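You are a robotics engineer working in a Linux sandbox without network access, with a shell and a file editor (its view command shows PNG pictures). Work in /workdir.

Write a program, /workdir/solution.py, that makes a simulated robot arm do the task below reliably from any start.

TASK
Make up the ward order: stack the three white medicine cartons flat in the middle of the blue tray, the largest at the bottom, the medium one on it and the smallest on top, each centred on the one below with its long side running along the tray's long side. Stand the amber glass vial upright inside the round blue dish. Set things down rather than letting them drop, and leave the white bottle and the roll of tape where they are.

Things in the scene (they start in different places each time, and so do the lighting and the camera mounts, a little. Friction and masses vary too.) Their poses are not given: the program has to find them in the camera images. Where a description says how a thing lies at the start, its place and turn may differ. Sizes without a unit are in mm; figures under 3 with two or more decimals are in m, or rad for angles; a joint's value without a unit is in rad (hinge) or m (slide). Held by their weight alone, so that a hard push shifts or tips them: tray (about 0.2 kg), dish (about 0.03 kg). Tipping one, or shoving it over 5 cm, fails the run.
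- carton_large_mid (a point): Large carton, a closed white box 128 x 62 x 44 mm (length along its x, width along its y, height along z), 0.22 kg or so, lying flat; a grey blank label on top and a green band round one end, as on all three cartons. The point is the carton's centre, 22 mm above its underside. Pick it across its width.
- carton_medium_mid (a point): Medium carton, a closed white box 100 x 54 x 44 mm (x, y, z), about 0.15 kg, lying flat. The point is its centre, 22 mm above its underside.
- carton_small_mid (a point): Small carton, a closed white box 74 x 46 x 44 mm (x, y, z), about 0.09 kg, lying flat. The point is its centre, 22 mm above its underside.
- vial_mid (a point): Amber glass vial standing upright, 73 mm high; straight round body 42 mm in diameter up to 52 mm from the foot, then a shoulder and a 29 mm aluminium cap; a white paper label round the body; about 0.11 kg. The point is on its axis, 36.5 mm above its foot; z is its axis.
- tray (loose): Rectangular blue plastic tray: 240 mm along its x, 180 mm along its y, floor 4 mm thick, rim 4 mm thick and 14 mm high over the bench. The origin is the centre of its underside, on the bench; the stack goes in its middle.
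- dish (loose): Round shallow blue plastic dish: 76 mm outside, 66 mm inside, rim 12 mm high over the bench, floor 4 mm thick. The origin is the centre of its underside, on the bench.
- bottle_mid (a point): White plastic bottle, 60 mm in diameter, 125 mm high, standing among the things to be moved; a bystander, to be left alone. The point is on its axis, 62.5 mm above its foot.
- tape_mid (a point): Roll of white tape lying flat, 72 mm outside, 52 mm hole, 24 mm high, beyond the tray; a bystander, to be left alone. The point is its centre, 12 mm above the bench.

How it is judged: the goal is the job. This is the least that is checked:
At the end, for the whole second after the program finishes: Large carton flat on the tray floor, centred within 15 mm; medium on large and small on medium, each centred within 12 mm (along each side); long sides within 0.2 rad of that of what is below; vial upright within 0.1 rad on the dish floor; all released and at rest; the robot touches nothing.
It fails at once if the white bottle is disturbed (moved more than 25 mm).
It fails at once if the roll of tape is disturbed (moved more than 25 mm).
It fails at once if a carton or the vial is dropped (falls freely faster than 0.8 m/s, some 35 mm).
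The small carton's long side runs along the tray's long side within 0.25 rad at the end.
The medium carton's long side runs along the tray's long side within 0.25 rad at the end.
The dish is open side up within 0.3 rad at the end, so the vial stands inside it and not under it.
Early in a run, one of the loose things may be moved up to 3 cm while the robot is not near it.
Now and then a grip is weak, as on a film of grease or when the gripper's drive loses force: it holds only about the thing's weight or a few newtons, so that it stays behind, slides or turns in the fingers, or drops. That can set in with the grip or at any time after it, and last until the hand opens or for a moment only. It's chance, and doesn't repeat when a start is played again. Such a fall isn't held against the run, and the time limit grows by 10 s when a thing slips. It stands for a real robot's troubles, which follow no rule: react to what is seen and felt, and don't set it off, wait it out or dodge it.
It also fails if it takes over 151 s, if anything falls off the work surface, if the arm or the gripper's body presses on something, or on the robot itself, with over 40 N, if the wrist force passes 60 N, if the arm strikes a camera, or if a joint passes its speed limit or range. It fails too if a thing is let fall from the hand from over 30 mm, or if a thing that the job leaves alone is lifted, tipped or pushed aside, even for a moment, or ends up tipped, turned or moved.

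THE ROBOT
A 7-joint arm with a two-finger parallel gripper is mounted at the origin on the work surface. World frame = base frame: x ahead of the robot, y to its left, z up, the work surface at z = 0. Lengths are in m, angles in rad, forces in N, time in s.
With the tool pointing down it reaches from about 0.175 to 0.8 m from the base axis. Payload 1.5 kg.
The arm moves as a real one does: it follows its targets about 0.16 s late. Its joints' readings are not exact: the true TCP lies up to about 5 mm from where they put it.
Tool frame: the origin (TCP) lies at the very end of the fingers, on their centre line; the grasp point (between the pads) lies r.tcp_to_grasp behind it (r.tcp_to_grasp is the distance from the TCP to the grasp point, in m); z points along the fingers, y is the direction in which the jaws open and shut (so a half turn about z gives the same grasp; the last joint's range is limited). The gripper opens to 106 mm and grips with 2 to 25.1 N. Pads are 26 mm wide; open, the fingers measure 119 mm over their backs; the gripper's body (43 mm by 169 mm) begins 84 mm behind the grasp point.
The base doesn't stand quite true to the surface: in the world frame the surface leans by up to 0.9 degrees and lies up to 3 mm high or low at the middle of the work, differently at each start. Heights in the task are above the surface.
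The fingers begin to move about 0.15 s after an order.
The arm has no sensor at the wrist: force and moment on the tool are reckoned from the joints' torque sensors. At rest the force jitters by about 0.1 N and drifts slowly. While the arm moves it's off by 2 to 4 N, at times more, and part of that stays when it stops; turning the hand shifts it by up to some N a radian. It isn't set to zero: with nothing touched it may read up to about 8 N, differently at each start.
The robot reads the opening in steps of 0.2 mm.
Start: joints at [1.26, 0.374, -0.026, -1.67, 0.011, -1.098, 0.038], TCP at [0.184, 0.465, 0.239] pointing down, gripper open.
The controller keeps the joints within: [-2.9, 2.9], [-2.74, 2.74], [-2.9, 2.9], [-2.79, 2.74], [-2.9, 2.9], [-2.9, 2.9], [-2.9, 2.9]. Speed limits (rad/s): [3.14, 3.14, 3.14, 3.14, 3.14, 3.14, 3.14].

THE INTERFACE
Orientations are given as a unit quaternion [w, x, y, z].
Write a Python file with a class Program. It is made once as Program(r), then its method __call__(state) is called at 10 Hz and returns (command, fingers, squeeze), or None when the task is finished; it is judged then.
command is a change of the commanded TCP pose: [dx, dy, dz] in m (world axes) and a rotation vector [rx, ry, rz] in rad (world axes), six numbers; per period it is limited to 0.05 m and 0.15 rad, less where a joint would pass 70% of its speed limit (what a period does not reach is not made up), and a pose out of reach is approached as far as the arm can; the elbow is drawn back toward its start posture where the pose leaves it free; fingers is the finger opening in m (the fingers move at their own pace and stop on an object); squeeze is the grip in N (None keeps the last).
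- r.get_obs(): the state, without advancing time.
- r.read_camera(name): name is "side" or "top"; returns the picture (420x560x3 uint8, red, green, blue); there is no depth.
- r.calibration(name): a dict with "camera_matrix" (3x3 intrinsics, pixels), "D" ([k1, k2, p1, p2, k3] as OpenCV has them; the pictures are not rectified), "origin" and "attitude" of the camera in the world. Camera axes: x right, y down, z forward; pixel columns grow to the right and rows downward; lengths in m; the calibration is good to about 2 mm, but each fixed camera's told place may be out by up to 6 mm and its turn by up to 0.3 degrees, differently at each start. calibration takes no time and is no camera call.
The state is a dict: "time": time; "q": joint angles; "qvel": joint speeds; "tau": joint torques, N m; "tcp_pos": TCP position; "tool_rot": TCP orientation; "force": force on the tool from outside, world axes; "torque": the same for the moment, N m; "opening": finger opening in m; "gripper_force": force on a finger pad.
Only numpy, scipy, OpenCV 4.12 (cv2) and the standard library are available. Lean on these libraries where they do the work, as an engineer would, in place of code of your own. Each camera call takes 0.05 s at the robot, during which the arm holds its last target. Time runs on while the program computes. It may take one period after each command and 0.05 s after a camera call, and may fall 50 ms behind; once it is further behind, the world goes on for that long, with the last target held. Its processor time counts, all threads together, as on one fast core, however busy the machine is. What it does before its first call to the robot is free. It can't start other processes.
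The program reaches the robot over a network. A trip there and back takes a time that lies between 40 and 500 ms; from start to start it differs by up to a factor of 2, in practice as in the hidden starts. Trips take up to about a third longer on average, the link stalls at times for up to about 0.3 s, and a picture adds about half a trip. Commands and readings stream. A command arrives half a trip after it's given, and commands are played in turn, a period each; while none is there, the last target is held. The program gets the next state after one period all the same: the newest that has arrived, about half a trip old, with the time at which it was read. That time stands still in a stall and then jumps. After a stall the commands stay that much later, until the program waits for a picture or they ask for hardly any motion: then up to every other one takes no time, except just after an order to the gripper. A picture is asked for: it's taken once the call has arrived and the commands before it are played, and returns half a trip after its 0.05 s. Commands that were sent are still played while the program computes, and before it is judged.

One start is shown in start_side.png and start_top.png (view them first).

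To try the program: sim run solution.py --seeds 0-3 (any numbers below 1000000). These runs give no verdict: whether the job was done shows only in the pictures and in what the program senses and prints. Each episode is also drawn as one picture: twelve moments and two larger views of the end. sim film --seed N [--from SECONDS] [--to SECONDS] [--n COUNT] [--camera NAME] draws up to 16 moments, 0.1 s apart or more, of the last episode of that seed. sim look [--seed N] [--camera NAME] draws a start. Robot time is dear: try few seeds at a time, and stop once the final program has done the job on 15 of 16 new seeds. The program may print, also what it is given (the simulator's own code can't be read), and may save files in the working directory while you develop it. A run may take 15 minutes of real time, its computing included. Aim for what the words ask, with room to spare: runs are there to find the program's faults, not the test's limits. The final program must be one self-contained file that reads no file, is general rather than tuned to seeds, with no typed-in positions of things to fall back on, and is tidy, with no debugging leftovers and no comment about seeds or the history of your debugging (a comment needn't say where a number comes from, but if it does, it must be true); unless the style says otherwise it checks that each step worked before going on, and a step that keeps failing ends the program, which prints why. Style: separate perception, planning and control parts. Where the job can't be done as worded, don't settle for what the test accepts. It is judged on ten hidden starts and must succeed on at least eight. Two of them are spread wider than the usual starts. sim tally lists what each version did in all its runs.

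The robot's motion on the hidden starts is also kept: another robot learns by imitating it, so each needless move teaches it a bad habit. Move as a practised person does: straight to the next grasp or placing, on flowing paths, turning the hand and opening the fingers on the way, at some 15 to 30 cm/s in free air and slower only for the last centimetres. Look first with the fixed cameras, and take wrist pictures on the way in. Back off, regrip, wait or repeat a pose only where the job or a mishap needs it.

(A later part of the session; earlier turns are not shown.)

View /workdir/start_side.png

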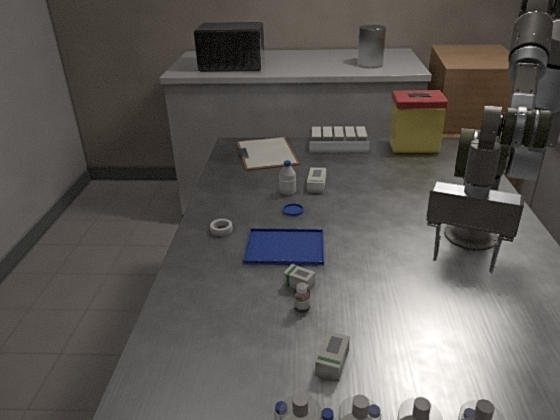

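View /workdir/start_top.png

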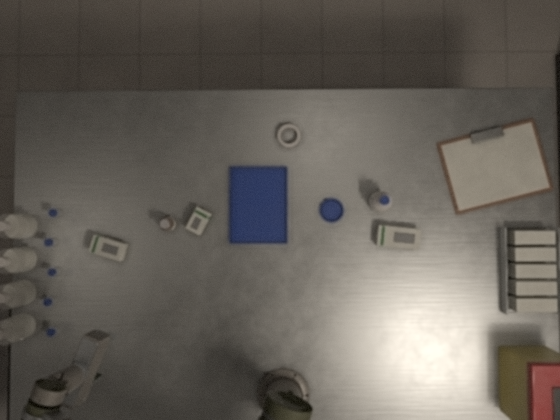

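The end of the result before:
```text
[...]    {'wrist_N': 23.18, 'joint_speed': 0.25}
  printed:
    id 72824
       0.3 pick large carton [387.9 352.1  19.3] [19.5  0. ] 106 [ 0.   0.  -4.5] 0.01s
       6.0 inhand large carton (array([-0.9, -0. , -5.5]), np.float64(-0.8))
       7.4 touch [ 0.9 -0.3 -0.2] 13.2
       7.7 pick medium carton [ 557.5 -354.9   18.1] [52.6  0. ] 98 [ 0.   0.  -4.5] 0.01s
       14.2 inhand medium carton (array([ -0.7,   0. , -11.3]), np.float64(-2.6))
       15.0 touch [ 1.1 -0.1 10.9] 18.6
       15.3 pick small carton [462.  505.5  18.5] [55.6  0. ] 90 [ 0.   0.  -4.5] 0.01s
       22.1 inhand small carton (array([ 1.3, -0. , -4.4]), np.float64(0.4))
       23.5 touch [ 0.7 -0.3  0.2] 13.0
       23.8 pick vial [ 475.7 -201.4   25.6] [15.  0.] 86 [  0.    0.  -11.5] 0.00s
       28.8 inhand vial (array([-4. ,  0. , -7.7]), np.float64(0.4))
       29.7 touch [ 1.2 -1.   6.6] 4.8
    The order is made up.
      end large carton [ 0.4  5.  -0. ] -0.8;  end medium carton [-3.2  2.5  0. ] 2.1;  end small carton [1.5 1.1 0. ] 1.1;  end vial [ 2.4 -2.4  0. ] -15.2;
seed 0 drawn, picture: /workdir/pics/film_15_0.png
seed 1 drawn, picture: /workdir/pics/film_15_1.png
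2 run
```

View /workdir/pics/film_15_0.png

```bash
cd /workdir; cat > pl.py <<'E'
import pickle,sys,numpy as np,cv2
cal,L,I=pickle.load(open(f'runs/{sys.argv[1]}.pkl','rb'))
t=np.array([l[0]['time'] for l in L]);P=np.array([l[0]['tcp_pos'] for l in L]);F=np.array([l[0]['force'][2] for l in L]);O=np.array([l[0]['opening'] for l in L]);G=np.array([l[0]['gripper_force'] for l in L])
k=np.r_[True,np.diff(t)>0];t,P,F,O,G=t[k],P[k],F[k],O[k],G[k]
v=np.r_[0,np.linalg.norm(np.diff(P,axis=0),axis=1)/np.diff(t)]
im=np.full((1000,1700,3),255,'u1');sx=1680/t[-1]
def pl(x,y,c):cv2.polylines(im,[np.c_[x,y].astype('i4')],False,c,1,16)
pl(t*sx,250-v*700,(0,0,255));pl(t*sx,250-P[:,2]*700,(255,0,0));pl(t*sx,450-(F-F[0])*6,(0,128,0));pl(t*sx,480-O*1500,(0,0,0));pl(t*sx,480-G*5,(200,0,200));pl([0,1700],[250,250],(200,200,200))
for s in range(0,int(t[-1]),2):cv2.putText(im,str(s),(int(s*sx),270),0,.4,0)
for i in I:pl([i['t']*sx]*2,[0,20],(0,0,0))
pl(420-P[:,1]*700,1100-P[:,0]*800,(255,0,0));pl(1270-P[:,1]*700,900-P[:,2]*700,(255,0,0))
for n,(p,R) in I[1]['poses'].items():cv2.putText(im,'o'+n[:4],(int(420-p[1]*700),int(1100-p[0]*800)),0,.5,0)
cv2.imwrite('pics/z1.png',im)
E
python3 pl.py 51017
```

View /workdir/pics/z1.png

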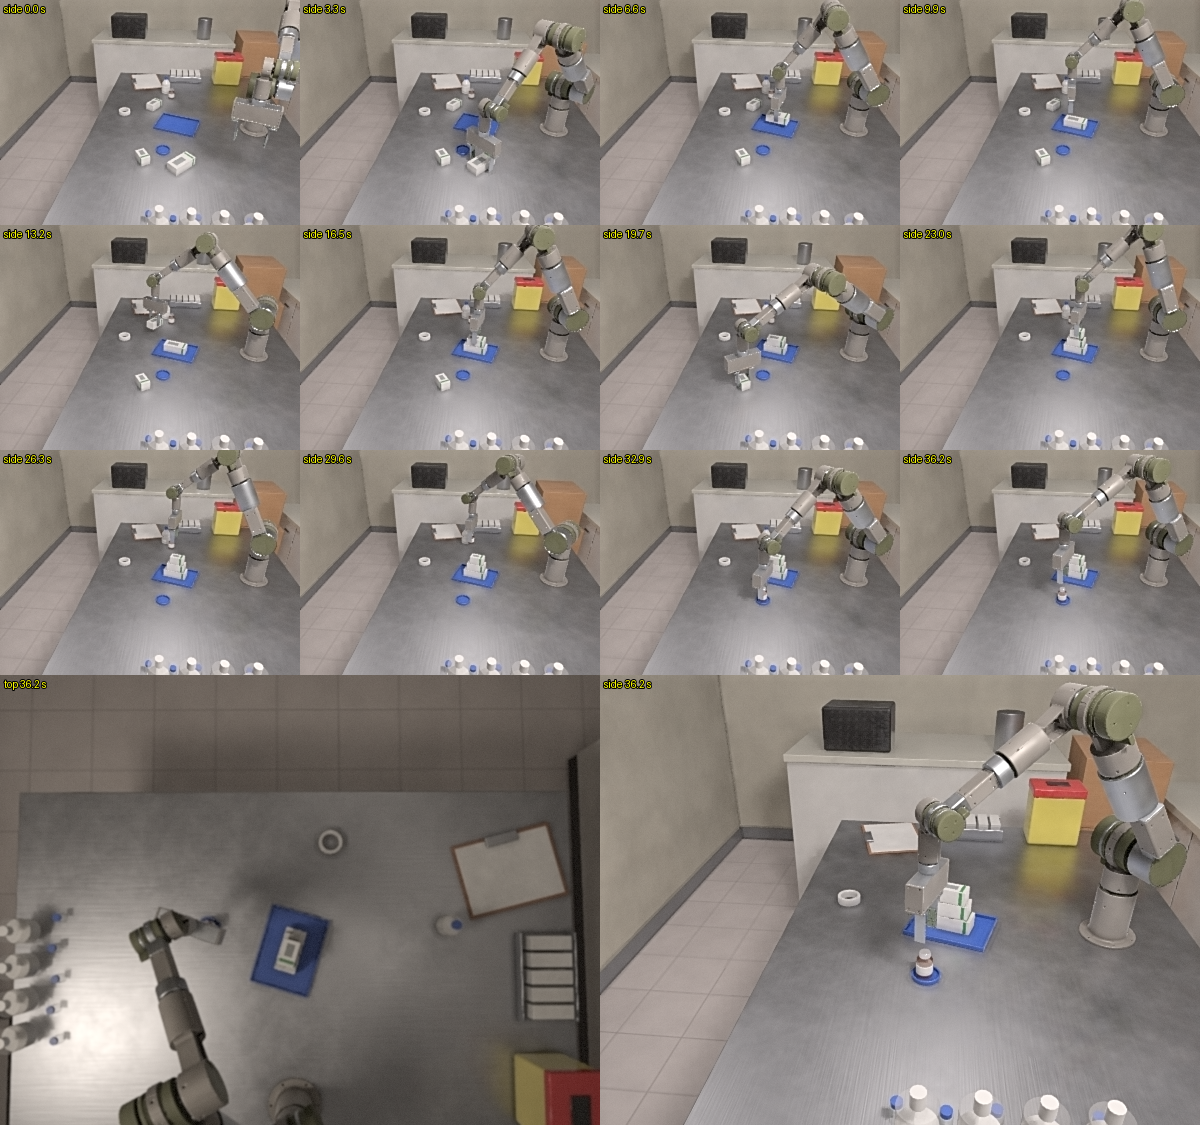

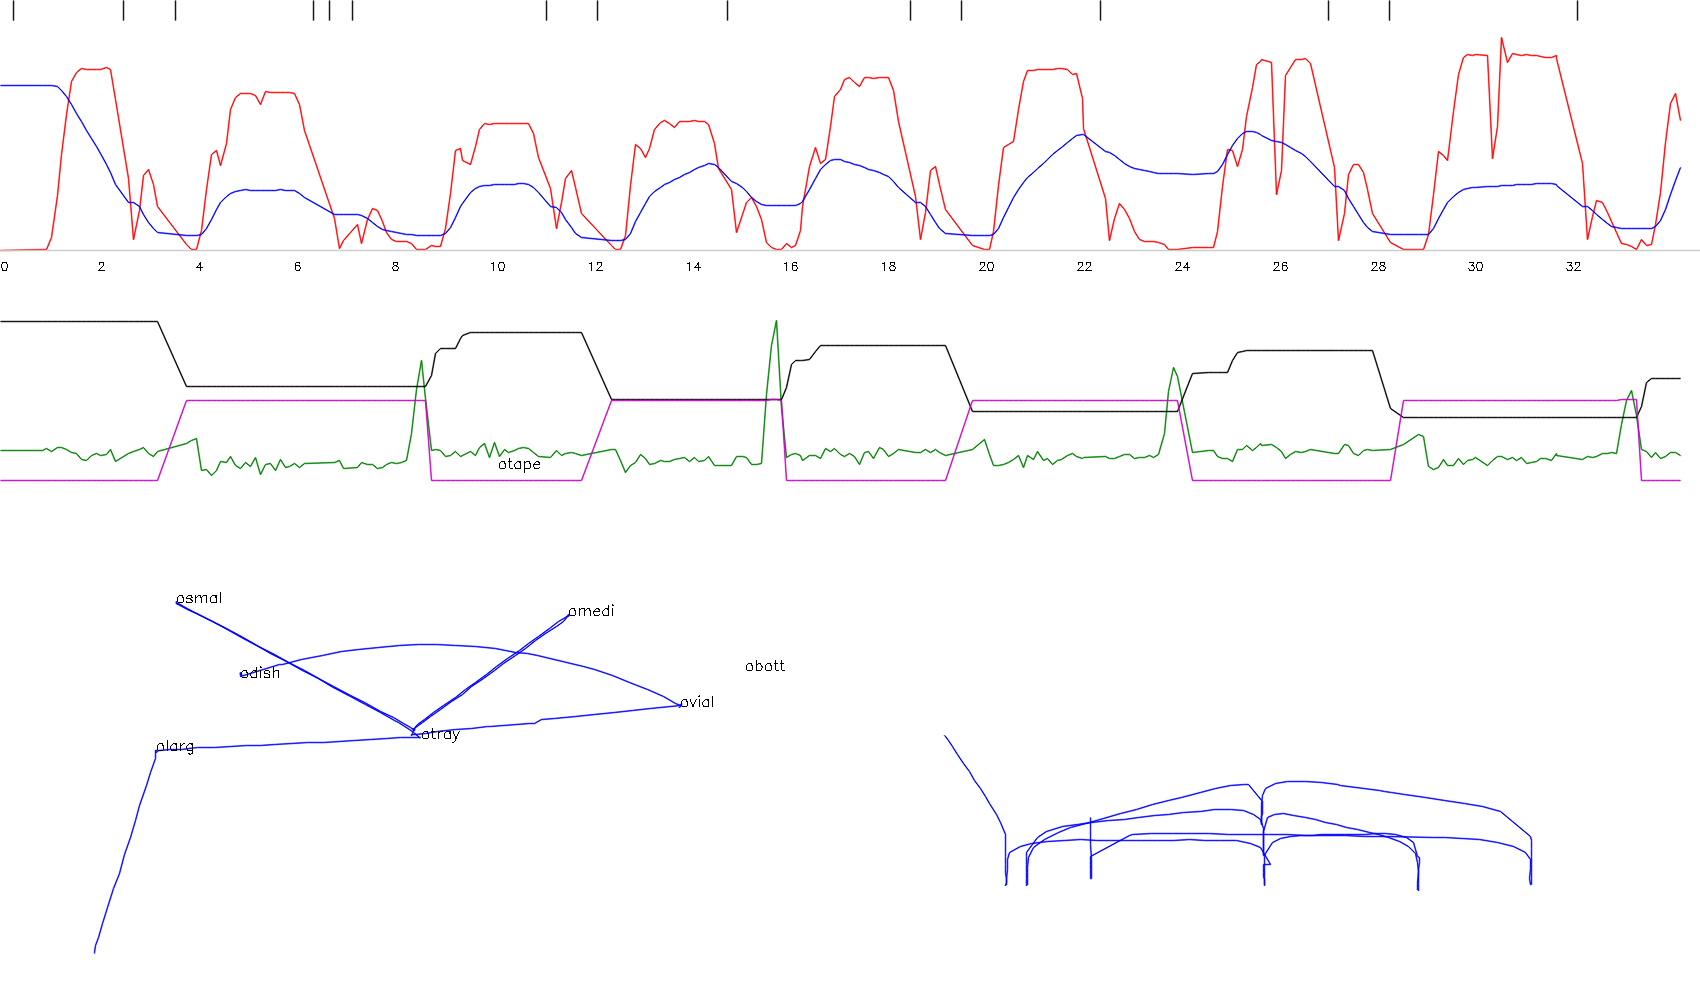

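```bash
cd /workdir; cat > ed.py <<'E'
def sub(f,a,b):
    s=open(f).read();assert s.count(a)==1,(s.count(a),a);open(f,'w').write(s.replace(a,b))
def between(f,a,b,new):
    s=open(f).read();i=s.index(a);j=s.index(b,i) if b else len(s);open(f,'w').write(s[:i]+new+s[j:])
h,v,c,p,e=['src/%s.py'%n for n in('a_head','b_vision','c_scene','d_plan','e_ctrl')]
E
python3 - <<'E'
from ed import *
sub(v,'''        if elevation > 0.85:
            edges.cylinder(cap_radius, top - 0.004, top, -glass)
            edges.circle(radius, shoulder, "far", glass)
''','''        if elevation > 0.85:
            edges.cylinder(cap_radius, top - 0.004, top, -glass)
            edges.circle(radius, shoulder, "far", glass)
        elif elevation < -0.7:
            edges.circle(radius, foot, "far", glass)
            edges.circle(radius, low, "near", glass, side=-UP)
''')
sub(v,'def fit(pictures, shape, pose, search, blocks=()):','def fit(pictures, shape, pose, search, blocks=(), refine=True):')
sub(v,'for coarse in (True, False):','for coarse in (True, False)[:1 + refine]:')
between(c,'        self.tool = None\n','    def elevation','''        self.arm = []
        self.held = {}

    def show(self, images, tool, opening, grip=None):
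        """Takes in new pictures, with the state of the hand when they were taken."""
        self.pictures = {name: Picture(self.cameras[name], rgb) for name, rgb in images.items()}
        self.tool, self.arm = tool, arm_blocks(tool, opening)
        self.held = {grip.shape: tool @ grip.in_hand} if grip else {}

    def blocks(self, without):
        """What may hide a thing."""
        return self.arm + [Block(pose, shape.half) for shape, pose in (self.poses | self.held).items()
                           if shape not in (without, TRAY, DISH)]

    def match(self, shape, pose, search, cameras=None, refine=True):
        pictures = [self.pictures[name] for name in cameras or self.pictures]
        return fit(pictures, shape, pose, search, self.blocks(shape), refine)

''')
sub(c,'        self.arm = []\n','        self.tool = None\n        self.arm = []\n')
between(c,'    def update(self)','    # ---- improving','''    def update(self, without=None):
        """Follows the resting things in new pictures from both cameras. Returns what became of each."""
        states = {}
        for shape in self.poses:
            if shape is not without:
                states[shape], self.poses[shape] = self.check(shape)
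        return states

    def sight_in_hand(self, shape):
        """Where the held thing is, if it shows: it can only slide and turn between the pads."""
        expected = self.held[shape]
        across, jaws, along = self.tool.R.T
        search = shifting(along, 0.028) + turning(jaws, 0.54)
        if abs(unit(self.cameras["side"].pose.p - expected.p) @ jaws) > 0.5:
            search += shifting(across, 0.016)
        seen = self.match(shape, expected, search)
        return seen.pose if seen.score > 1.4 and seen.share > self.CLEAR_VIEW else None

    # ---- finding what has fallen

    def fallen_cartons(self, shape):
        """Rough poses, each with a search, for a carton that lies or leans any way up or stands on end."""
        top = self.cameras["top"]
        others = [top.project(pose.apply(np.array([s.band, 0, s.half[2]])))
                  for s, pose in self.poses.items() if s in CARTONS]
        for foot, yaw in self.spots(GREEN - 0.5 * AMBER, 0.06, 9, 0.044, (0.02, 0.095)):
            pixel = top.project(foot + 0.044 * UP)
            if any(np.linalg.norm(pixel - other) < 3 for other in others):
                continue
            band = self.survey.locate(pixel, 0.09)
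            search = (shifting(unit(top.pose.p - band), 0.055, 0.005) + shifting(AXES[0], 0.004)
                      + shifting(AXES[1], 0.004))
            for turn, pitch, roll, lean in itertools.product((1, -1), (0, 0.35, -0.35, 0.7, -0.7), range(4),
                                                             (0, 0.35, -0.35)):
                if not (pitch and lean):
                    R = Rotation.from_euler("ZYX", [yaw + turn * np.pi / 2, pitch, roll * np.pi / 2 + lean])
                    face = 1 + np.argmax(np.abs(R.as_matrix()[2, 1:]))
                    on_top = shape.band * AXES[0] + np.sign(R.as_matrix()[2]) * shape.half * AXES[face]
                    yield Pose(band - R.apply(on_top), R.as_matrix()), search
        for up in (1, -1):
            for foot, _ in self.spots(GREEN - 0.5 * AMBER, 0.06, 9, shape.half[0] + up * shape.band, (0.03, 0.1),
                                      "side"):
                centre = foot + shape.half[0] * UP + 0.02 * unit((foot - self.cameras["side"].pose.p) * [1, 1, 0])
                for yaw in np.arange(8) * np.pi / 4:
                    pose = Pose(centre, Rotation.from_euler("ZY", [yaw, -up * np.pi / 2]).as_matrix())
                    yield pose, shifting(AXES[0], 0.008) + shifting(AXES[1], 0.02) + turning(UP, 0.26, 0.26)

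    def fallen_vials(self):
        """Rough poses, each with a search, for the vial standing or lying, on the bench or on something."""
        top = self.cameras["top"]
        for foot, _ in self.spots(AMBER, 0.03, 15, 0.04, (0.012, 0.08)):
            glass = self.survey.locate(top.project(foot + 0.04 * UP), 0.05)
            search = (shifting(unit(top.pose.p - glass), 0.03, 0.005) + shifting(AXES[0], 0.012)
                      + shifting(AXES[1], 0.012))
            yield Pose.level(glass), search
            for yaw in np.arange(20) * np.pi / 10:
                R = Rotation.from_euler("ZY", [yaw, np.pi / 2]).as_matrix()
                yield Pose(glass - 0.014 * R[:, 2], R), search

    def relocate(self, shape):
        """Searches both pictures for a thing that is no longer where it was. Returns whether it was found."""
        before = self.poses.pop(shape, None)
        if shape in CARTONS or shape is VIAL:
            guesses = self.fallen_vials() if shape is VIAL else self.fallen_cartons(shape)
            rough = [self.match(shape, pose, search, refine=False) for pose, search in guesses]
            fits = [self.settled(shape, f.pose) for f in sorted(rough, key=Fit.merit, reverse=True)[:5]]
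        else:
            fits = self.find(shape)
        others = [pose.p for other, pose in self.poses.items() if other in CARTONS and shape in CARTONS]
        fits = [f for f in fits if f.share > 1.1 and f.score > self.SURE
                and all(np.linalg.norm(f.pose.p - p) > 0.035 for p in others)]
        if fits or before:
            self.poses[shape] = max(fits, key=Fit.merit).pose if fits else before
        return bool(fits)

    def settled(self, shape, pose):
        """Fits all six freedoms, and levels a thing that hardly leans."""
        shifts = [step for axis in AXES for step in shifting(axis, 0.003, 0.003)]
        turns = [step for axis in pose.R.T[:2 if shape.round else 3] for step in turning(axis, 0.12, 0.12)]
        found = self.match(shape, pose, shifts + turns)
        pose = found.pose
        if shape.round:
            axis = pose.R[:, 2]
            level = UP if axis[2] > 0.7 else unit(axis * [1, 1, 0])
        else:
            k = np.argmax(np.abs(pose.R[2]))
            axis, level = pose.R[:, k] * np.sign(pose.R[2, k]), UP
        lean = np.cross(axis, level)
        if np.linalg.norm(lean) < (0.14 if shape.round else 0.07):
            found = replace(found, pose=pose.moved(0, lean))
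        return found

''')
sub(c,'    CLEAR_VIEW = 0.45\n','    CLEAR_VIEW = 0.45\n    SURE = 1.6  # score that a thing must reach when it could be anywhere\n')
sub(v,'''summed over the pictures

''','''summed over the pictures

    def merit(self):
        return self.score * min(1.0, self.share / 1.2)

''')
between(p,'@dataclass(frozen=True)\nclass Grip','    # ---- paths','''@dataclass(frozen=True)
class Grip:
    shape: object
    width: float
    in_hand: Pose  # the thing's pose in the tool frame
    aside: bool  # whether the thing goes to a free spot on the bench instead of its goal

    def stance_for(self, pose):
        """The stance that puts the held thing at a pose."""
        stance = stance_of(pose @ self.in_hand.inverse())
        stance[:3] = pose.p - turns_of(stance) @ self.in_hand.p
        return stance

    @property
    def release_opening(self):
        return min(MAX_OPENING, self.width + 0.026)


@dataclass(frozen=True)
class Pick:
    stance: np.ndarray
    opening: float
    grip: Grip
    depth: float  # how far the finger tips reach below the thing's top


class Planner:
    """Decides what to move next, how to take it, and the paths of the hand."""

    WANTED_CLEARANCE = 0.017
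    PATH_MARGIN = 0.025

    def __init__(self, scene, tcp_to_grasp):
        self.scene = scene
        self.tcp_to_grasp = tcp_to_grasp

    # ---- the order

    def goal(self, shape):
        support = SUPPORTS[shape]
        top = support.half[2] if support in CARTONS else FLOOR - support.half[2]
        return Pose.level(self.scene.poses[support].p + (top + shape.half[2]) * UP, self.scene.poses[TRAY].yaw)

    def in_place(self, shape):
        pose, goal = self.scene.poses[shape], self.goal(shape)
        off = goal.inverse().apply(pose.p)
        if pose.R[2, 2] < 0.99 or abs(off[2]) > 0.012:
            return False
        if shape is VIAL:
            return np.hypot(*off[:2]) < 0.014
        tolerance = 0.012 if SUPPORTS[shape] is TRAY else 0.009
        return np.abs(off[:2]).max() < tolerance and abs(wrap(pose.yaw - goal.yaw, np.pi)) < 0.1

    def wanted(self):
        """The first thing of the order that is not in place."""
        return next((shape for shape in SUPPORTS if not self.in_place(shape)), None)

    def next_thing(self):
        """The wanted thing, or whatever lies on top of it."""
        shape = self.wanted()
        if shape is None:
            return None
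        under = self.scene.poses[shape].p
        pile = [s for s in SUPPORTS if self.scene.poses[s].p[2] > under[2] + 0.03
                and np.linalg.norm(self.scene.poses[s].p[:2] - under[:2]) < shape.half[0]]
        return max(pile, key=lambda s: self.scene.poses[s].p[2], default=shape)

    def free_spot(self, near):
        """A place on the bench with room all round, as near as may be to a point."""
        grid = np.stack(np.meshgrid(np.arange(0.36, 0.6, 0.03), np.arange(-0.45, 0.46, 0.03)), -1).reshape(-1, 2)
        room = np.min([np.linalg.norm(grid - pose.p[:2], axis=1) - np.hypot(*shape.half[:2])
                       for shape, pose in self.scene.poses.items() if np.any(pose.p != near)], axis=0)
        spot = grid[np.argmin(np.linalg.norm(grid - near[:2], axis=1) + 10 * np.maximum(0.11 - room, 0))]
        return np.r_[spot, self.scene.survey.bench(spot)]

    def destinations(self, shape, aside, near):
        """The poses at which a thing may be put down. Set aside, a carton may also stand on end."""
        if not aside:
            goal, count = self.goal(shape), 24 if shape.round else 2
            return [goal.moved(0, UP * 2 * np.pi * k / count) for k in range(count)]
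        spot = self.free_spot(near)
        turns = [Rotation.from_euler("ZY", [yaw, pitch]).as_matrix() for yaw in np.arange(8) * np.pi / 4
                 for pitch in ([0] if shape.round else [0, np.pi / 2, -np.pi / 2])]
        return [Pose(spot + half_height(shape, R) * UP, R) for R in turns]

    # ---- grasps

    def posture_cost(self, stance, before):
        azimuth, yaw, tilt = np.arctan2(stance[1], stance[0]), *stance[3:]
        if abs(yaw - azimuth) > WRIST_TURN - 0.4 * abs(tilt) or abs(tilt) > MAX_TILT:
            return np.inf
        # Fingers that point away from the base straighten the wrist; toward it, they stretch the arm.
        inward = np.sin(tilt) * np.cos(yaw - azimuth)
        stretch = np.hypot(*stance[:2]) + WRIST_LENGTH * inward
        return (0.3 * abs(yaw - before[3]) + abs(tilt) + tilt ** 2 + 4 * max(0, -inward - 0.3)
                + 30 * max(0, stretch - 0.77))

    def tip_cost(self, stance, shape, pose):
        """Penalty for finger tips that come near what the thing rests on."""
        lowest = stance[2] - PAD_WIDTH / 2 * abs(np.sin(stance[4]))
        return 30 * shortfall(lowest - pose.p[2] + half_height(shape, pose.R), 0.016)

    def room_cost(self, clearance):
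        return 12 * shortfall(clearance, self.WANTED_CLEARANCE)

    def closings(self, shape):
        """The ways to close on a thing: the hand's yaw, the width, and the thing's pose once the pads align it."""
        pose = self.scene.poses[shape]
        if shape.round:
            axis = pose.R[:, 2]
            yaws = np.arange(24) * np.pi / 12 if axis[2] > 0.995 else np.arctan2(axis[1], axis[0]) + [0, np.pi]
            for yaw in yaws:
                jaws = np.array([np.sin(yaw), -np.cos(yaw), 0])
                z = unit(axis - (axis @ jaws) * jaws)
                yield yaw, 2 * shape.half[0], Pose(pose.p, np.stack([np.cross(jaws, z), jaws, z], 1))
            return
        for axis, half in zip(pose.R.T, shape.half):
            if abs(axis[2]) < 0.72 and 2 * half < MAX_OPENING - 0.025:
                jaws = unit(axis * [1, 1, 0])
                aligned = Pose(pose.p, Rotation.align_vectors(jaws, axis)[0].as_matrix() @ pose.R)
                for turn in (0, np.pi):
                    yield np.arctan2(jaws[0], -jaws[1]) + turn, 2 * half, aligned

    def grasps(self, shape, now):
        """Candidate (cost, stance, width, pose) for taking a thing, before obstacles are considered."""
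        for yaw, width, pose in self.closings(shape):
            azimuth = np.arctan2(pose.p[1], pose.p[0])
            yaw = azimuth + wrap(yaw - azimuth)
            along = np.array([np.cos(yaw), np.sin(yaw), 0])
            upright = pose.R[2, 2] > 0.995
            tilts = [0, 0.2, -0.2, 0.4, -0.4] if upright else np.linspace(-1.1, 1.1, 11)
            shifts, rises = [0, 0.008, -0.008, 0.016, -0.016], [0.007, 0.013]
            if shape.round:
                shifts, rises, tilts = ([0], [0.002], [0]) if upright else (shifts[:3], rises[:1], tilts)
            for shift, rise, tilt in itertools.product(shifts, rises, tilts):
                behind = np.sin(tilt) * along + np.cos(tilt) * UP
                stance = np.r_[pose.p + shift * along + rise * UP - self.tcp_to_grasp * behind, yaw, tilt]
                cost = self.posture_cost(stance, now) + self.tip_cost(stance, shape, pose) + 60 * (abs(shift) + rise)
                yield cost, stance, width, pose

    def pick(self, shape, now):
        """The best grasp from which the thing can go to its goal, or else be set aside."""
        everything, others = Obstacles(self.scene.poses), self.obstacles_without(shape)
        grasps = sorted(self.grasps(shape, now), key=lambda grasp: grasp[0])
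        for aside in (False, True) if shape is self.wanted() else (True,):
            destinations = self.destinations(shape, aside, self.scene.poses[shape].p)
            best_cost, best = np.inf, None
            for cost, stance, width, pose in grasps:
                if cost >= best_cost:
                    break
                if aside and shape is self.wanted() and (pose.R[2, 2] > 0.7 or abs(pose.R[2, 0]) > 0.7):
                    break
                grip = Grip(shape, width, tool_pose(stance).inverse() @ pose, aside)
                openings = np.minimum(width + np.array([0.044, 0.034, 0.024, 0.016]), MAX_OPENING)
                room = [everything.clearance(stance, hand_with(opening))[0] for opening in openings]
                cost += self.room_cost(max(room))
                if max(room) < 0.002 or cost >= best_cost:
                    continue
                cost += self.placing(grip, stance, destinations, others)[0]
                if cost < best_cost:
                    depth = pose.p[2] + half_height(shape, pose.R) - stance[2] + PAD_WIDTH / 2 * abs(np.sin(stance[4]))
                    best_cost, best = cost, Pick(stance, openings[np.argmax(room)], grip, depth)
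            if best:
                return best
        raise Failure(f"there is no way to take the {shape.name}")

    def obstacles_without(self, shape):
        return Obstacles({s: pose for s, pose in self.scene.poses.items() if s is not shape})

    def placing(self, grip, now, destinations, obstacles):
        """Cost and pose of the best of the destinations for a held thing."""
        best_cost, best = np.inf, None
        level = [pose for pose in destinations if abs(pose.R[2] @ grip.in_hand.R[1]) < 0.1]
        stances = [grip.stance_for(pose) for pose in level]
        costs = [self.posture_cost(s, now) + self.tip_cost(s, grip.shape, pose) for s, pose in zip(stances, level)]
        for k in np.argsort(costs):
            if costs[k] >= best_cost:
                break
            room = obstacles.clearance(stances[k], hand_with(grip.release_opening))[0]
            cost = costs[k] + self.room_cost(room + 0.005)
            if cost < best_cost:
                best_cost, best = cost, level[k]
        return best_cost, best

''')
sub(p,'''HOVER = 0.03  # straight rise and descent next to a thing's resting place
''','MAX_TILT = 1.15\n')
sub(p,'''    def path(self, start, lift, end, opening, obstacles, grip=None):
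        """Stances that rise straight by lift, then follow the shortest clear arc to come down on end."""
        first = raised(start, lift)
''','''    def path(self, start, lift, last, descent, opening, obstacles, grip=None):
        """Stances that rise straight by lift, follow the shortest clear arc, and come straight down to last."""
        first, end = raised(start, lift), raised(last, descent)
''')
sub(p,'blocks[:]','blocks')
sub(p,'np.vstack([np.linspace(start, first, 12, endpoint=False), arc]) if lift else arc','np.vstack([np.linspace(start, first, 12), arc, np.linspace(end, last, 12)])')
sub(e,'''                raise Mishap("the hand met something")''','''                yield self.command(raised(stance_of(self.tool), 0.005))
                raise Mishap("the hand met something")''')
between(e,'    def await_fingers','    def lower_until','''    def await_fingers(self, done):
        for _ in range(20):
            if done(self.state):
                return
            yield self.hold()

    def release(self, opening):
        before, self.grip, self.opening = self.state["opening"], None, opening
        yield from self.await_fingers(lambda state: state["opening"] > min(before + 0.004, opening - 0.002))

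''')
between(e,'class Program',None,'''class Program:
    MAX_TRIES = 7
    GLANCE_SPEED = 0.07
    HOVER = 0.018  # height over a thing, or over its resting place, at which the hand is checked

    def __init__(self, r):
        self.r = r
        self.scene = Scene({name: r.calibration(name) for name in ("top", "side")})
        self.planner = Planner(self.scene, r.tcp_to_grasp)
        self.arm = Arm(r.get_obs())
        self.lift = 0.0  # how far the hand must rise straight before it may move sideways
        self.taken_from = None
        self.unconfirmed = {}  # things put down but not yet seen there, with the pose they were let go at
        self.steps = self.run()

    def __call__(self, state):
        self.arm.observe(state)
        try:
            return next(self.steps, None)
        except Failure as failure:
            print(f"Stopped: {failure}.")
            return None

    def run(self):
        self.first_look()
        tries = Counter()
        while True:
            shape = self.arm.grip.shape if self.arm.grip else self.planner.next_thing()
            tries[shape] += 1
            if tries[shape] > self.MAX_TRIES:
                raise Failure(f"the {shape.name} keeps going wrong" if shape else "cannot confirm the result")
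            try:
                if shape is None:
                    if (yield from self.confirm()):
                        print("The order is made up.")
                        return
                    continue
                if not self.arm.grip:
                    yield from self.take(shape)
                yield from self.deliver()
            except Mishap as mishap:
                print(f"At {self.arm.state['time']:.1f} s {mishap}.")
                yield from self.recover()

    # ---- looking

    def look(self, cameras=("top", "side")):
        images = {name: self.r.read_camera(name) for name in cameras}
        self.arm.observe(self.r.get_obs())
        self.scene.show(images, self.arm.tool, self.arm.state["opening"], self.arm.grip)

    def first_look(self):
        for attempt in range(3):
            self.look()
            try:
                return self.scene.find_all()
            except Mishap as mishap:
                if attempt == 2:
                    raise Failure(str(mishap)) from None

    def review(self, without=None):
        """Brings the scene up to date from the last pictures of both cameras. Returns the things that are gone."""
        states = self.scene.update(without)
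        for shape, state in states.items():
            if state in ("still", "moved"):
                self.unconfirmed.pop(shape, None)
        return [shape for shape, state in states.items() if state == "gone" and shape not in BYSTANDERS]

    def has_moved(self, shape):
        """Whether the last glance, backed by a look with both cameras, shows a thing out of its place."""
        if self.scene.check(shape)[0] in ("still", "hidden"):
            return False
        self.look()
        state, pose = self.scene.check(shape)
        if state == "gone" and not self.scene.relocate(shape):
            raise Mishap(f"the {shape.name} is not where it was")
        if state == "moved":
            self.scene.poses[shape] = pose
        return state in ("moved", "gone")

    def refresh_grip(self):
        """Corrects the held thing's pose in the hand from the last picture. Returns whether it sits as expected."""
        grip = self.arm.grip
        seen = self.scene.sight_in_hand(grip.shape)
        if seen is None:
            return False
        now = self.scene.tool.inverse() @ seen
        shift = now.p - grip.in_hand.p
        slipped = (abs(shift[0]) > 0.007 or shift[2] > 0.004
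                   or np.linalg.norm(rotvec(now.R @ grip.in_hand.R.T)) > 0.15)
        if not slipped:
            now = grip.in_hand.moved(shift * [0.0 if grip.shape.round else 0.6, 0, 0])
        self.arm.grip = replace(grip, in_hand=now)
        return not slipped

    # ---- the steps

    def travel(self, end, descent, opening, end_speed):
        arm, start, lift = self.arm, self.arm.stance, self.lift
        self.lift = 0.0
        path = self.planner.path(start, lift, end, descent, opening, Obstacles(self.scene.poses), arm.grip)
        yield from arm.follow(timed(path, end_speed=end_speed), None if arm.grip else opening,
                              start[2] + lift if lift else -np.inf)
        # With the hand far tilted the joints may have been too slow for the commands.
        if max(abs(start[4]), abs(end[4])) > 0.45 or arm.off_target(0.09, 0.5):
            for _ in range(3):
                if (yield from arm.settle()):
                    return
                yield from arm.follow(timed(np.linspace(arm.stance, end, 20), top_speed=0.1))
            raise Mishap("the arm fell short of its pose")

    def take(self, shape):
        arm, scene = self.arm, self.scene
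        for _ in range(4):
            pick = self.planner.pick(shape, arm.stance)
            yield from self.travel(raised(pick.stance, pick.depth + self.HOVER), 0.005, pick.opening,
                                   self.GLANCE_SPEED)
            scene.show({}, arm.target, pick.opening)
            self.look([max(scene.cameras, key=lambda camera: scene.view_of(shape, camera))])
            if not self.has_moved(shape):
                break
        else:
            raise Mishap(f"the {shape.name} does not stay put")
        self.lift = pick.depth + 0.004
        yield from arm.follow(timed(np.linspace(arm.stance, pick.stance, 20), self.GLANCE_SPEED, 0, 0.14, 0.4))
        arm.opening = 0.0
        yield arm.hold()
        try:
            self.look_while_closing(shape)
            yield from arm.await_fingers(lambda state: state["gripper_force"] > 1
                                         and state["opening"] < pick.grip.width + 0.003)
            if abs(arm.state["opening"] - pick.grip.width) > 0.004:
                raise Mishap(f"the fingers did not close on the {shape.name}")
        except Mishap:
            yield from arm.release(pick.opening)
            raise
        self.taken_from = scene.poses.pop(shape)
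        self.unconfirmed.pop(shape, None)
        centre = arm.tool.inverse().apply(self.taken_from.p) * [1, 0, 1]
        arm.grip = replace(pick.grip, in_hand=Pose(centre, pick.grip.in_hand.R))

    def look_while_closing(self, shape):
        """Uses the moment at rest to improve the survey and to check what has been done so far."""
        scene = self.scene
        self.look()
        scene.sight_gripper(0.009)
        for placed, released in self.unconfirmed.items():
            if placed in CARTONS and placed is not shape:
                scene.sight_placed(placed, released)
        scene.resurvey()
        gone = self.review(without=shape)
        if any(s is SUPPORTS[shape] or s in CARTONS[:list(SUPPORTS).index(shape)] for s in gone):
            raise Mishap("something is not where it was left")
        if self.planner.next_thing() not in (shape, None):
            raise Mishap(f"the {self.planner.wanted().name} is out of place")

    def deliver(self):
        arm, scene, shape = self.arm, self.scene, self.arm.grip.shape
        for _ in range(4):
            destinations = self.planner.destinations(shape, arm.grip.aside, self.taken_from.p)
            goal = self.planner.placing(arm.grip, arm.stance, destinations, Obstacles(scene.poses))[1]
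            if goal is None:
                raise Failure(f"there is no way to put the {shape.name} down")
            yield from self.travel(raised(arm.grip.stance_for(goal), self.HOVER), 0.015, arm.grip.width,
                                   self.GLANCE_SPEED)
            self.look(["side"])
            arm.check_grip()
            sure = self.refresh_grip()
            if arm.grip.aside or not self.has_moved(SUPPORTS[shape]):
                break
        else:
            raise Mishap(f"the {SUPPORTS[shape].name} does not stay put")
        grip = arm.grip
        yield from arm.lower_until_touch(grip.stance_for(goal), 0.005 if sure else 0.012, 0.010)
        yield from arm.release(grip.release_opening)
        released = arm.tool @ grip.in_hand
        self.unconfirmed[shape] = scene.poses[shape] = Pose(np.r_[released.p[:2], goal.p[2]], goal.R)
        self.lift = goal.p[2] + half_height(shape, goal.R) + 0.012 - arm.stance[2]

    def confirm(self):
        """Lifts the hand clear and checks the whole order."""
        yield from self.rise(self.lift + 0.04)
        self.look()
        if self.review() or self.unconfirmed:
            yield from self.stand_back_and_look()
        return self.planner.wanted() is None and not self.unconfirmed

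    def rise(self, height):
        self.lift = 0.0
        yield from self.arm.follow(timed(np.linspace(self.arm.stance, raised(self.arm.stance, height), 20)))

    # ---- mishaps

    def recover(self):
        """Stops, and finds out how things stand; further mishaps on the way start it afresh."""
        for _ in range(3):
            try:
                return (yield from self.take_stock())
            except Mishap as mishap:
                print(f"At {self.arm.state['time']:.1f} s {mishap}.")
        raise Failure("mishaps keep following one another")

    def take_stock(self):
        arm, scene, grip = self.arm, self.scene, self.arm.grip
        yield from arm.brake()
        yield from arm.settle()
        opening = arm.state["opening"]
        if grip and opening > 0.02:
            if grip.shape is VIAL and opening < grip.width - 0.005:
                # It has slid down and hangs by its cap.
                grip = replace(grip, in_hand=Pose(-(VIAL.half[2] - 0.012) * grip.in_hand.R[:, 2], grip.in_hand.R))
            arm.grip = replace(grip, width=opening)
            self.lift = 0.03
            return
        if grip:
            arm.grip, arm.opening = None, opening
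            self.unconfirmed[grip.shape] = scene.poses[grip.shape] = self.taken_from
            self.lift = 0.02
            if arm.stance[2] - scene.survey.bench(arm.stance) < 0.06:
                yield from self.rise(0.04)
            self.look()
            if scene.relocate(grip.shape):
                del self.unconfirmed[grip.shape]
                if not self.review(without=grip.shape):
                    return
        self.lift = max(self.lift, 0.04)
        yield from self.stand_back_and_look()

    def stand_back_and_look(self):
        """Takes the arm out of both cameras' way and finds whatever is missing."""
        arm, scene = self.arm, self.scene
        azimuth = np.arctan2(arm.stance[1], arm.stance[0])
        for swing in (0, -0.6 * np.sign(azimuth), 0.6 * np.sign(azimuth)):
            direction = np.clip(azimuth + swing, -1.1, 1.1)
            yaw = direction + np.clip(arm.stance[3] - direction, -1.5, 1.5)
            yield from self.travel(np.r_[0.29 * np.cos(direction), 0.29 * np.sin(direction), 0.22, yaw, 0], 0,
                                   MAX_OPENING, 0)
            self.look()
            doubtful = set(self.unconfirmed) | set(self.review())
            missing = [shape for shape in (*SUPPORTS, TRAY, DISH) if shape in doubtful and not scene.relocate(shape)]
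            self.unconfirmed = {shape: scene.poses[shape] for shape in missing}
            if not missing:
                return
        raise Failure(f"cannot find the {missing[0].name}")
''')
sub(e,'''        """Waits until the arm is at rest, and takes over its pose if it fell short of the commands."""''','''        """Waits for rest. Returns whether the arm got to its target; if not, carries on from where it is."""''')
sub(e,'''        if self.off_target(0.004, 0.03):
            self.target = self.tool
''','''        arrived = not self.off_target(0.004, 0.03)
        if not arrived:
            self.target = self.tool
        return arrived
''')
t='tail.py'
sub(t,'def sh(im,tool,op):','def sh(im,tool,op,g=None):');sub(t,'show(im,tool,op)\n','show(im,tool,op,g)\n')
between(t,'        def h(shape,e)','        sc.sight_in_hand=h','''        def h(shape):
            e=sc.held[shape];q=sih(shape);s.ev('inhand',shape.name,None if q is None else ((q.p-e.p)@sc.tool.R*1e3,float(np.degrees(rotvec(q.R@e.R.T)@sc.tool.R)[1].round(1)),'lag',(sc.tool.p-s.arm.target.p)@sc.tool.R*1e3));return q
        rl=sc.relocate
        def rr(shape):
            t=_t.process_time();ok=rl(shape);q=sc.poses.get(shape);s.ev('relocate',shape.name,ok,q.p*1e3,'up',q.R[2]*100,'%.2fs'%(_t.process_time()-t));return ok
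        sc.relocate=rr
''')
E
sh go.sh 2-9
```

```text
seed 2: ran (36.83 s, 1.45 s of it while the program computed)
   {'wrist_N': 17.59, 'joint_speed': 0.31}
  printed:
    id 43280
       0.4 pick large carton [590.5 280.2  18.5] [47.9  0. ] 106 [ 0.   0.  -4.5] 0.00s
       4.1 check ['top', 'side'] small carton moved [ 8.6 27.3  0. ]
       7.3 inhand large carton (array([ 1.3, -0. , -9.8]), 0.8, 'lag', array([ 1. , -0.8, -7.6]))
       8.8 touch [ 0.7 -0.4 -3.1] 16.2
       9.1 pick medium carton [348.7 250.   17.6] [-30.   0.] 98 [ 0.   0.  -4.5] 0.01s
       15.4 inhand medium carton (array([  0.3,   0. , -11.7]), 1.9, 'lag', array([ 0.4, -0.4, -6.8]))
       16.8 touch [ 0.4 -0.3 -2.4] 9.9
       17.2 pick small carton [ 453.4 -500.4   14.1] [30.1  0. ] 90 [ 0.   0.  -4.5] 0.01s
       24.1 inhand small carton (array([ -0.6,   0. , -11.3]), 3.1, 'lag', array([ 0.8,  1. , -6.5]))
       25.1 touch [ 0.6 -0.2  2.1] 12.1
       25.4 pick vial [ 658.  -274.6   24.8] [-15.   0.] 86 [ 0.   0.  -9.5] 0.00s
       28.8 check ['top', 'side'] medium carton moved [1.7 6.7 0. ]
       33.0 inhand vial (array([-4.3, -0. , -8. ]), -0.4, 'lag', array([ 2.5,  0.9, -6.8]))
       33.9 touch [1.5 0.2 4.1] 11.9
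    The order is made up.
      end large carton [-0.5 -4.1 -0. ] 0.1;  end medium carton [-3.3 -8.8  0. ] 0.5;  end small carton [2.8 7.7 0. ] 1.1;  end vial [-0.9  2.9  0. ] -0.7;
seed 3: ran (36.3 s, 1.14 s of it while the program computed)
   {'wrist_N': 15.78, 'joint_speed': 0.33}
  printed:
    id 74917
       0.3 pick large carton [ 441.4 -351.9   16.7] [65.4  0. ] 106 [ 0.   0.  -4.5] 0.01s
       8.4 inhand large carton (array([ 0.3,  0. , -7.4]), -0.4, 'lag', array([ 1. ,  0.2, -8.3]))
       9.4 touch [ 1.4 -0.3  1.2] 6.8
       9.7 pick medium carton [ 482.5 -502.3   15.9] [-59.   0.] 98 [ 0.   0.  -4.5] 0.01s
       17.7 inhand medium carton (array([ 2.6,  0. , -7.4]), 0.0, 'lag', array([ 0.8,  1.8, -7.4]))
       18.7 touch [ 0.3 -0.4  0.6] 2.9
       19.0 pick small carton [434.2 394.9  13.5] [13.9  0. ] 90 [ 0.   0.  -4.5] 0.01s
       24.8 inhand small carton (array([  2.3,  -0. , -11. ]), -0.4, 'lag', array([ 0.1, -0.1, -6.5]))
       26.1 touch [ 0.6 -0.3 -2.2] 14.1
       26.4 pick vial [570.8 340.1  23.7] [0. 0.] 86 [ 0.   0.  -9.5] 0.01s
       31.7 inhand vial None
       33.5 touch [ 0.8 -0.2 -2.6] 6.7
    The order is made up.
      end large carton [-3.5 -3.2  0. ] 1.3;  end medium carton [-2.7 -0.2 -0. ] 2.2;  end small carton [0.9 0.3 0. ] 0.1;  end vial [ 0.8 -0.9  0. ] 0.0;
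seed 4: ran (36.38 s, 1.0 s of it while the program computed)
   {'wrist_N': 20.16, 'joint_speed': 0.34}
  printed:
    id 25381
       0.2 pick large carton [ 644.1 -181.1   16.8] [103.7   0. ] 106 [ 0.   0.  -4.5] 0.02s
       8.5 inhand large carton (array([ -3.3,  -0. , -10.4]), -0.8, 'lag', array([ 1.5, -1.7, -7.7]))
       9.7 touch [ 0.3 -0.3 -0.4] 12.5
       10.0 pick medium carton [ 400.7 -258.3   18.6] [9.4 0. ] 98 [ 0.   0.  -4.5] 0.00s
       15.8 inhand medium carton (array([ -0.7,  -0. , -10.3]), -1.3, 'lag', array([ 0.6,  0.9, -8.8]))
       17.2 touch [ 0.4 -0.2 -1.3] 15.5
       17.6 pick small carton [613.  233.5  17.1] [-3.1  0. ] 90 [ 0.   0.  -4.5] 0.01s
       22.5 inhand small carton (array([ 2.1, -0. , -6.8]), -2.1, 'lag', array([ 1.2, -0.9, -9. ]))
       23.6 touch [ 0.6 -0.2  0.7] 10.7
       23.9 pick vial [ 442.9 -394.5   27.7] [-15.   0.] 86 [ 0.   0.  -9.5] 0.00s
       31.9 inhand vial (array([ -5. ,  -0. , -12.3]), 0.0, 'lag', array([ 1.8,  0.2, -7.4]))
       33.3 touch [ 1.4  0.4 -2.4] 6.9
    The order is made up.
      end large carton [ 3.6 -0.4 -0. ] 0.8;  end medium carton [0.3 5.1 0. ] -0.5;  end small carton [-1.1 -6.7  0. ] 1.7;  end vial [ 1. -1.  0.] 0.0;
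seed 5: ran (76.03 s, 2.33 s of it while the program computed)
   {'wrist_N': 18.49, 'joint_speed': 0.32}
  printed:
    id 75800
       0.5 pick large carton [ 404.6 -197.2   14.5] [-17.2   0. ] 106 [ 0.   0.  -4.5] 0.01s
       5.4 check ['top', 'side'] medium carton moved [ 18.1 -14.8   0. ]
       7.5 inhand large carton (array([ -1.7,  -0. , -10.7]), 0.9, 'lag', array([ 0.1,  0.3, -5.6]))
       8.8 touch [ 0.6 -0.4  0.4] 12.5
       9.3 pick medium carton [574.6 175.6  18.5] [-45.1   0. ] 98 [ 0.   0.  -4.5] 0.00s
       14.7 inhand medium carton (array([ -0.6,   0. , -12.9]), 0.8, 'lag', array([ 0. , -1. , -5.8]))
       16.0 touch [ 1.  -0.4 -1.3] 6.6
       16.4 pick small carton [ 425.8 -432.7   11.4] [-3.1  0. ] 90 [ 0.   0.  -4.5] 0.01s
       22.9 inhand small carton (array([ -1.2,   0. , -11. ]), 0.6, 'lag', array([ 0. ,  0.4, -5.4]))
       24.1 touch [ 0.5 -0.4  1. ] 12.7
       24.4 pick vial [530.7 367.7  28.7] [0. 0.] 86 [ 0.   0.  -9.5] 0.01s
       28.1 check ['top', 'side'] medium carton moved [-9.9  3.1  0. ]
       31.9 check ['top', 'side'] medium carton moved [ 8.3 -0.7  0. ]
       31.9 pick vial [531.1 363.9  28.5] [0. 0.] 86 [ 0.   0.  -9.5] 0.00s
       35.2 check ['top', 'side'] medium carton moved [-9.9  1.3  0. ]
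       39.0 check ['top', 'side'] medium carton moved [10.  -0.9  0. ]
       39.0 pick vial [531.2 360.9  28.6] [-0.  0.] 86 [ 0.   0.  -9.5] 0.01s
       42.3 check ['top', 'side'] medium carton moved [-9.9  0.7  0. ]
       46.1 check ['top', 'side'] medium carton moved [ 9.9 -0.4  0. ]
       46.1 pick vial [531.8 358.1  28.5] [0. 0.] 86 [ 0.   0.  -9.5] 0.01s
       49.4 check ['top', 'side'] medium carton moved [-9.9  0.   0. ]
       53.2 check ['top', 'side'] medium carton moved [ 9.9 -0.3  0. ]
       53.2 pick vial [531.8 355.4  28.8] [0. 0.] 86 [ 0.   0.  -9.5] 0.01s
       56.7 check ['top', 'side'] medium carton moved [-9.9  0.6  0. ]
       60.3 check ['top', 'side'] medium carton moved [ 9.9 -0.4  0. ]
       60.3 pick vial [532.5 352.2  28.6] [-0.  0.] 86 [ 0.   0.  -9.5] 0.01s
       63.6 check ['top', 'side'] medium carton moved [-9.9  0.6  0. ]
       67.4 check ['top', 'side'] medium carton moved [10.2 -0.9  0. ]
       67.4 pick vial [532.4 349.5  28.5] [0. 0.] 86 [ 0.   0.  -9.5] 0.01s
       70.7 check ['top', 'side'] medium carton moved [-9.9  1.6  0. ]
       74.5 check ['top', 'side'] medium carton moved [ 9.9 -1.2  0. ]
    At 28.6 s the medium carton is out of place.
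    At 35.6 s the medium carton is out of place.
    At 42.9 s the medium carton is out of place.
    At 49.9 s the medium carton is out of place.
    At 57.0 s the medium carton is out of place.
    At 64.2 s the medium carton is out of place.
    At 71.2 s the medium carton is out of place.
    Stopped: the vial keeps going wrong.
      end large carton [-3.  -2.4 -0. ] 0.5;  end medium carton [ 5.1 -3.1 -0. ] -1.6;  end small carton [-1.4  4.2  0. ] 2.5;  end vial [ 67.3 -44.5  -3.5] 7.1;
seed 6: ran (55.33 s, 3.16 s of it while the program computed)
   {'wrist_N': 13.71, 'joint_speed': 0.34}
  printed:
    id 15344
       0.3 pick large carton [465.2 505.4  20.9] [17.  0.] 106 [ 0.   0.  -4.5] 0.01s
       5.8 relocate large carton True [464.9 504.7  25.2] up [ -0.   0. 100.] 0.70s
       5.8 pick large carton [464.9 504.7  20.7] [15.2  0. ] 106 [ 0.   0.  -4.5] 0.01s
       10.0 relocate large carton True [464.9 502.7  24.6] up [ -0.   0. 100.] 1.03s
       10.0 pick large carton [464.9 502.7  20.1] [14.9  0. ] 106 [ 0.   0.  -4.5] 0.01s
       15.9 inhand large carton (array([  1.4,  -0. , -10.5]), -1.5, 'lag', array([-1.6, -1. , -5.6]))
       17.3 touch [ 0.7 -0.2 -1.8] 6.8
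       17.8 pick medium carton [ 646.3 -198.1   18.6] [79.4  0. ] 98 [ 0.   0.  -4.5] 0.02s
       24.6 inhand medium carton (array([  1.2,  -0. , -10.1]), 0.0, 'lag', array([ 0.6, -0.6, -8.3]))
       25.7 touch [ 0.7 -0.3  0.5] 5.5
       26.0 pick small carton [ 414.5 -278.1   19.3] [-26.5   0. ] 106 [ 0.   0.  -4.5] 0.02s
       32.9 inhand small carton (array([-0. , -0. , -5.1]), -15.1, 'lag', array([-0.3,  0.1, -7.5]))
       35.2 touch [ 0.9 -0.   8.7] 9.3
       35.5 pick vial [ 540.3 -448.7   28.9] [-90.   0.] 86 [ 0.   0.  -9.5] 0.01s
       39.6 check ['top', 'side'] small carton moved [-0.6 -7.7  0. ]
       44.2 inhand vial (array([  0. ,   0. , -10.9]), 2.5, 'lag', array([ 0.2, -2.3, -7.3]))
       45.2 touch [1.1 0.  1.5] 10.1
       46.6 pick small carton [625.3  91.7 112.6] [-93.8   0. ] 106 [ 0.   0.  -4.5] 0.01s
       49.8 check ['top', 'side'] large carton hidden [0. 0. 0.]
       50.9 inhand small carton (array([ 0. ,  0. , -7.4]), -3.4, 'lag', array([ 0.4, -1.3, -5.1]))
       52.1 touch [ 0.7 -0.2 -0. ] 5.8
       53.7 check ['top', 'side'] large carton hidden [0. 0. 0.]
    At 4.4 s the large carton slipped.
    At 9.1 s the large carton slipped.
    The order is made up.
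      end large carton [-5.1  2.2  0. ] 0.2;  end medium carton [ 0.6 -1.6 -0. ] -0.8;  end small carton [-0.2  0.5  0. ] -2.4;  end vial [-2.8 -0.7  0. ] 90.0;
seed 7: ran (66.6 s, 3.13 s of it while the program computed)
   {'wrist_N': 14.63, 'joint_speed': 0.38}
  printed:
    id 27247
       0.3 pick large carton [ 564.2 -367.6   14.2] [18.6  0. ] 106 [ 0.   0.  -4.5] 0.01s
       5.8 check ['top', 'side'] dish moved [24.3 10.6  0. ]
       8.8 inhand large carton (array([-3.1, -0. , -9.5]), 0.8, 'lag', array([ 1.3,  0.5, -8.6]))
       10.0 touch [ 0.7 -0.3 -0.2] 14.4
       10.3 pick medium carton [459.7 524.3  22.9] [34.4  0. ] 98 [ 0.   0.  -4.5] 0.01s
       17.0 inhand medium carton (array([  3. ,  -0. , -11.7]), 0.8, 'lag', array([-0. , -1.2, -6.3]))
       18.3 touch [ 0.7 -0.3 -1.2] 14.3
       18.6 pick small carton [ 577.6 -192.8   16.4] [19.5  0. ] 106 [ 0.   0.  -4.5] 0.02s
       23.9 relocate small carton False [ 577.6 -192.7   21.1] up [  0.   0. 100.] 0.02s
       26.2 relocate small carton True [ 576.7 -192.6   22.6] up [  -0.   -0. -100.] 0.37s
       26.2 pick small carton [ 573.6 -184.3   28.3] [-69.4  50.4] 80 [10.   0.  -3.2] 0.65s
       39.0 inhand small carton None
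       40.4 touch [ 1.2 -1.6  3.4] 8.0
       40.7 pick small carton [ 570.  -126.    38.4] [-90.  63.] 90 [-1.   0.   5.9] 0.35s
       53.0 inhand small carton (array([ 0.8,  0. , -2.7]), -2.2, 'lag', array([0.2, 0.2, 0.7]))
       54.2 touch [ 1.5 -0.3 -1.8] 7.0
       54.5 pick vial [543.2 297.2  30.7] [-15.   0.] 86 [ 0.   0.  -9.5] 0.01s
       58.6 check ['top', 'side'] medium carton moved [ 0.9 -8.3  0. ]
       62.3 inhand vial (array([ 5.5,  0. , -8.6]), -2.6, 'lag', array([ 1.2, -1.4, -8.1]))
       63.7 touch [ 1.  -1.2 -3.2] 3.6
    At 23.0 s the small carton slipped.
    The order is made up.
      end large carton [ 2.5  0.5 -0. ] 0.5;  end medium carton [-2.4  7.2  0. ] 1.0;  end small carton [ 1.9 -6.2  0. ] -0.2;  end vial [-0.7  1.5  0. ] -0.2;
seed 8: ran (56.72 s, 1.94 s of it while the program computed)
   {'wrist_N': 17.05, 'joint_speed': 0.34}
  printed:
    id 75551
       0.2 pick large carton [449.4 210.5  17.8] [-46.1   0. ] 106 [ 0.   0.  -4.5] 0.01s
       3.4 check ['side'] large carton moved [16.7  5.1  0. ]
       3.7 check ['top', 'side'] large carton moved [16.7  4.7  0. ]
       3.7 pick large carton [466.  215.2  17.8] [-46.6   0. ] 106 [ 0.   0.  -4.5] 0.01s
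       8.1 inhand large carton (array([-0.7,  0. , -9.3]), -2.7, 'lag', array([ 1. , -0.1, -8.1]))
       9.3 touch [ 0.3 -0.2 -0. ] 16.7
       9.6 pick medium carton [470.3 445.4  17.3] [29.9  0. ] 98 [ 0.   0.  -4.5] 0.01s
       16.9 inhand medium carton (array([  1.7,   0. , -10.8]), -2.1, 'lag', array([ 0.5, -0.6, -6.9]))
       18.1 touch [ 0.5 -0.2 -0.1] 11.9
       18.5 pick small carton [647.  257.1  16.8] [-29.4   0. ] 106 [ 0.   0.  -4.5] 0.01s
       24.9 inhand small carton (array([ -0. ,  -0. , -10.7]), -1.7, 'lag', array([-0.6, -0.7, -6. ]))
       26.0 touch [ 0.7 -0.4  0.3] 8.3
       26.3 pick vial [ 420.4 -274.5   26.9] [-75.   0.] 86 [ 0.   0.  -9.5] 0.01s
       29.3 check ['top', 'side'] medium carton moved [4.3 5.8 0. ]
       31.4 inhand vial (array([ -0. ,  -0. , -12.6]), 7.4, 'lag', array([-1.5,  0.4, -5.7]))
       32.7 touch [ 1.3 -1.6  0.2] 10.7
       34.1 pick small carton [465.5 -68.5 109.7] [-82.3   0. ] 106 [ 0.   0.  -4.5] 0.01s
       38.4 inhand small carton (array([-0.,  0., -4.]), -17.4, 'lag', array([ 0.7, -1.1, -5.8]))
       40.9 touch [ 0.5 -1.4  9. ] 9.7
       41.4 pick small carton [467.1 -56.7 109.7] [-80.1   0. ] 106 [ 0.   0.  -4.5] 0.01s
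       46.2 inhand small carton (array([ -0. ,  -0. , -17.4]), 3.1, 'lag', array([ 1.1, -1. , -6.6]))
       47.6 touch [ 0.7 -0.3 -0.3] 12.0
       48.1 pick small carton [539.8 179.6  17.5] [-90.   0.] 106 [ 0.   0.  -4.5] 0.01s
       52.5 inhand small carton (array([ -0. ,   0. , -12.3]), -1.9, 'lag', array([-0.5, -0.7, -8. ]))
       53.8 touch [ 0.5 -0.2  0.2] 8.7
       55.3 check ['top', 'side'] small carton moved [ 1.7 -9.   0. ]
    The order is made up.
      end large carton [1.2 2.9 0. ] 2.6;  end medium carton [-0.3 -2.9 -0. ] -0.3;  end small carton [ 1.1 -6.   0. ] -0.7;  end vial [ 4.3 -0.5 -0. ] 89.5;
seed 9: ran (36.22 s, 1.23 s of it while the program computed)
   {'wrist_N': 12.12, 'joint_speed': 0.38}
  printed:
    id 39057
       0.3 pick large carton [591.5 392.   13.3] [24.2  0. ] 106 [ 0.   0.  -4.5] 0.01s
       4.1 check ['top', 'side'] tray moved [-12.7  21.5   0. ]
       6.9 inhand large carton (array([ 2.5,  0. , -7.6]), 1.5, 'lag', array([-0.3, -0.4, -6.5]))
       8.0 touch [ 0.7 -0.3  0.7] 5.6
       8.4 pick medium carton [691.5 201.5  13.6] [-80.2   0. ] 98 [ 0.   0.  -4.5] 0.02s
       14.8 inhand medium carton (array([  3.7,  -0. , -13.1]), -0.2, 'lag', array([ 0.3,  1.8, -6.1]))
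       16.0 touch [ 0.2 -0.2  0.2] 8.8
       16.4 pick small carton [481.5 311.9  14.4] [49.9  0. ] 106 [ 0.   0.  -4.5] 0.01s
       22.7 inhand small carton (array([ 0. , -0. , -3.3]), 15.1, 'lag', array([-0.5,  0.4, -8.1]))
       24.9 touch [ 0.2 -0.6  9.6] 10.2
       25.3 pick vial [ 451.7 -534.7   26.7] [90.  0.] 86 [ 0.   0.  -9.5] 0.01s
       31.8 inhand vial (array([  0. ,   0. , -14.9]), 0.9, 'lag', array([-0.3, -0.6, -5.2]))
       33.2 touch [ 1.4 -1.3 -0.9] 10.9
    The order is made up.
      end large carton [-0.1  4.2  0. ] -2.2;  end medium carton [-1.   2.8  0. ] -1.3;  end small carton [ 1.4 -6.8 -0. ] -0.9;  end vial [ 2.7 -0.6  0. ] 74.8;
seed 2 drawn, picture: /workdir/pics/film_23_2.png
seed 3 drawn, picture: /workdir/pics/film_23_3.png
seed 4 drawn, picture: /workdir/pics/film_23_4.png
seed 5 drawn, picture: /workdir/pics/film_23_5.png
seed 6 drawn, picture: /workdir/pics/film_23_6.png
seed 7 drawn, picture: /workdir/pics/film_23_7.png
seed 8 drawn, picture: /workdir/pics/film_23_8.png
seed 9 drawn, picture: /workdir/pics/film_23_9.png
8 run
```

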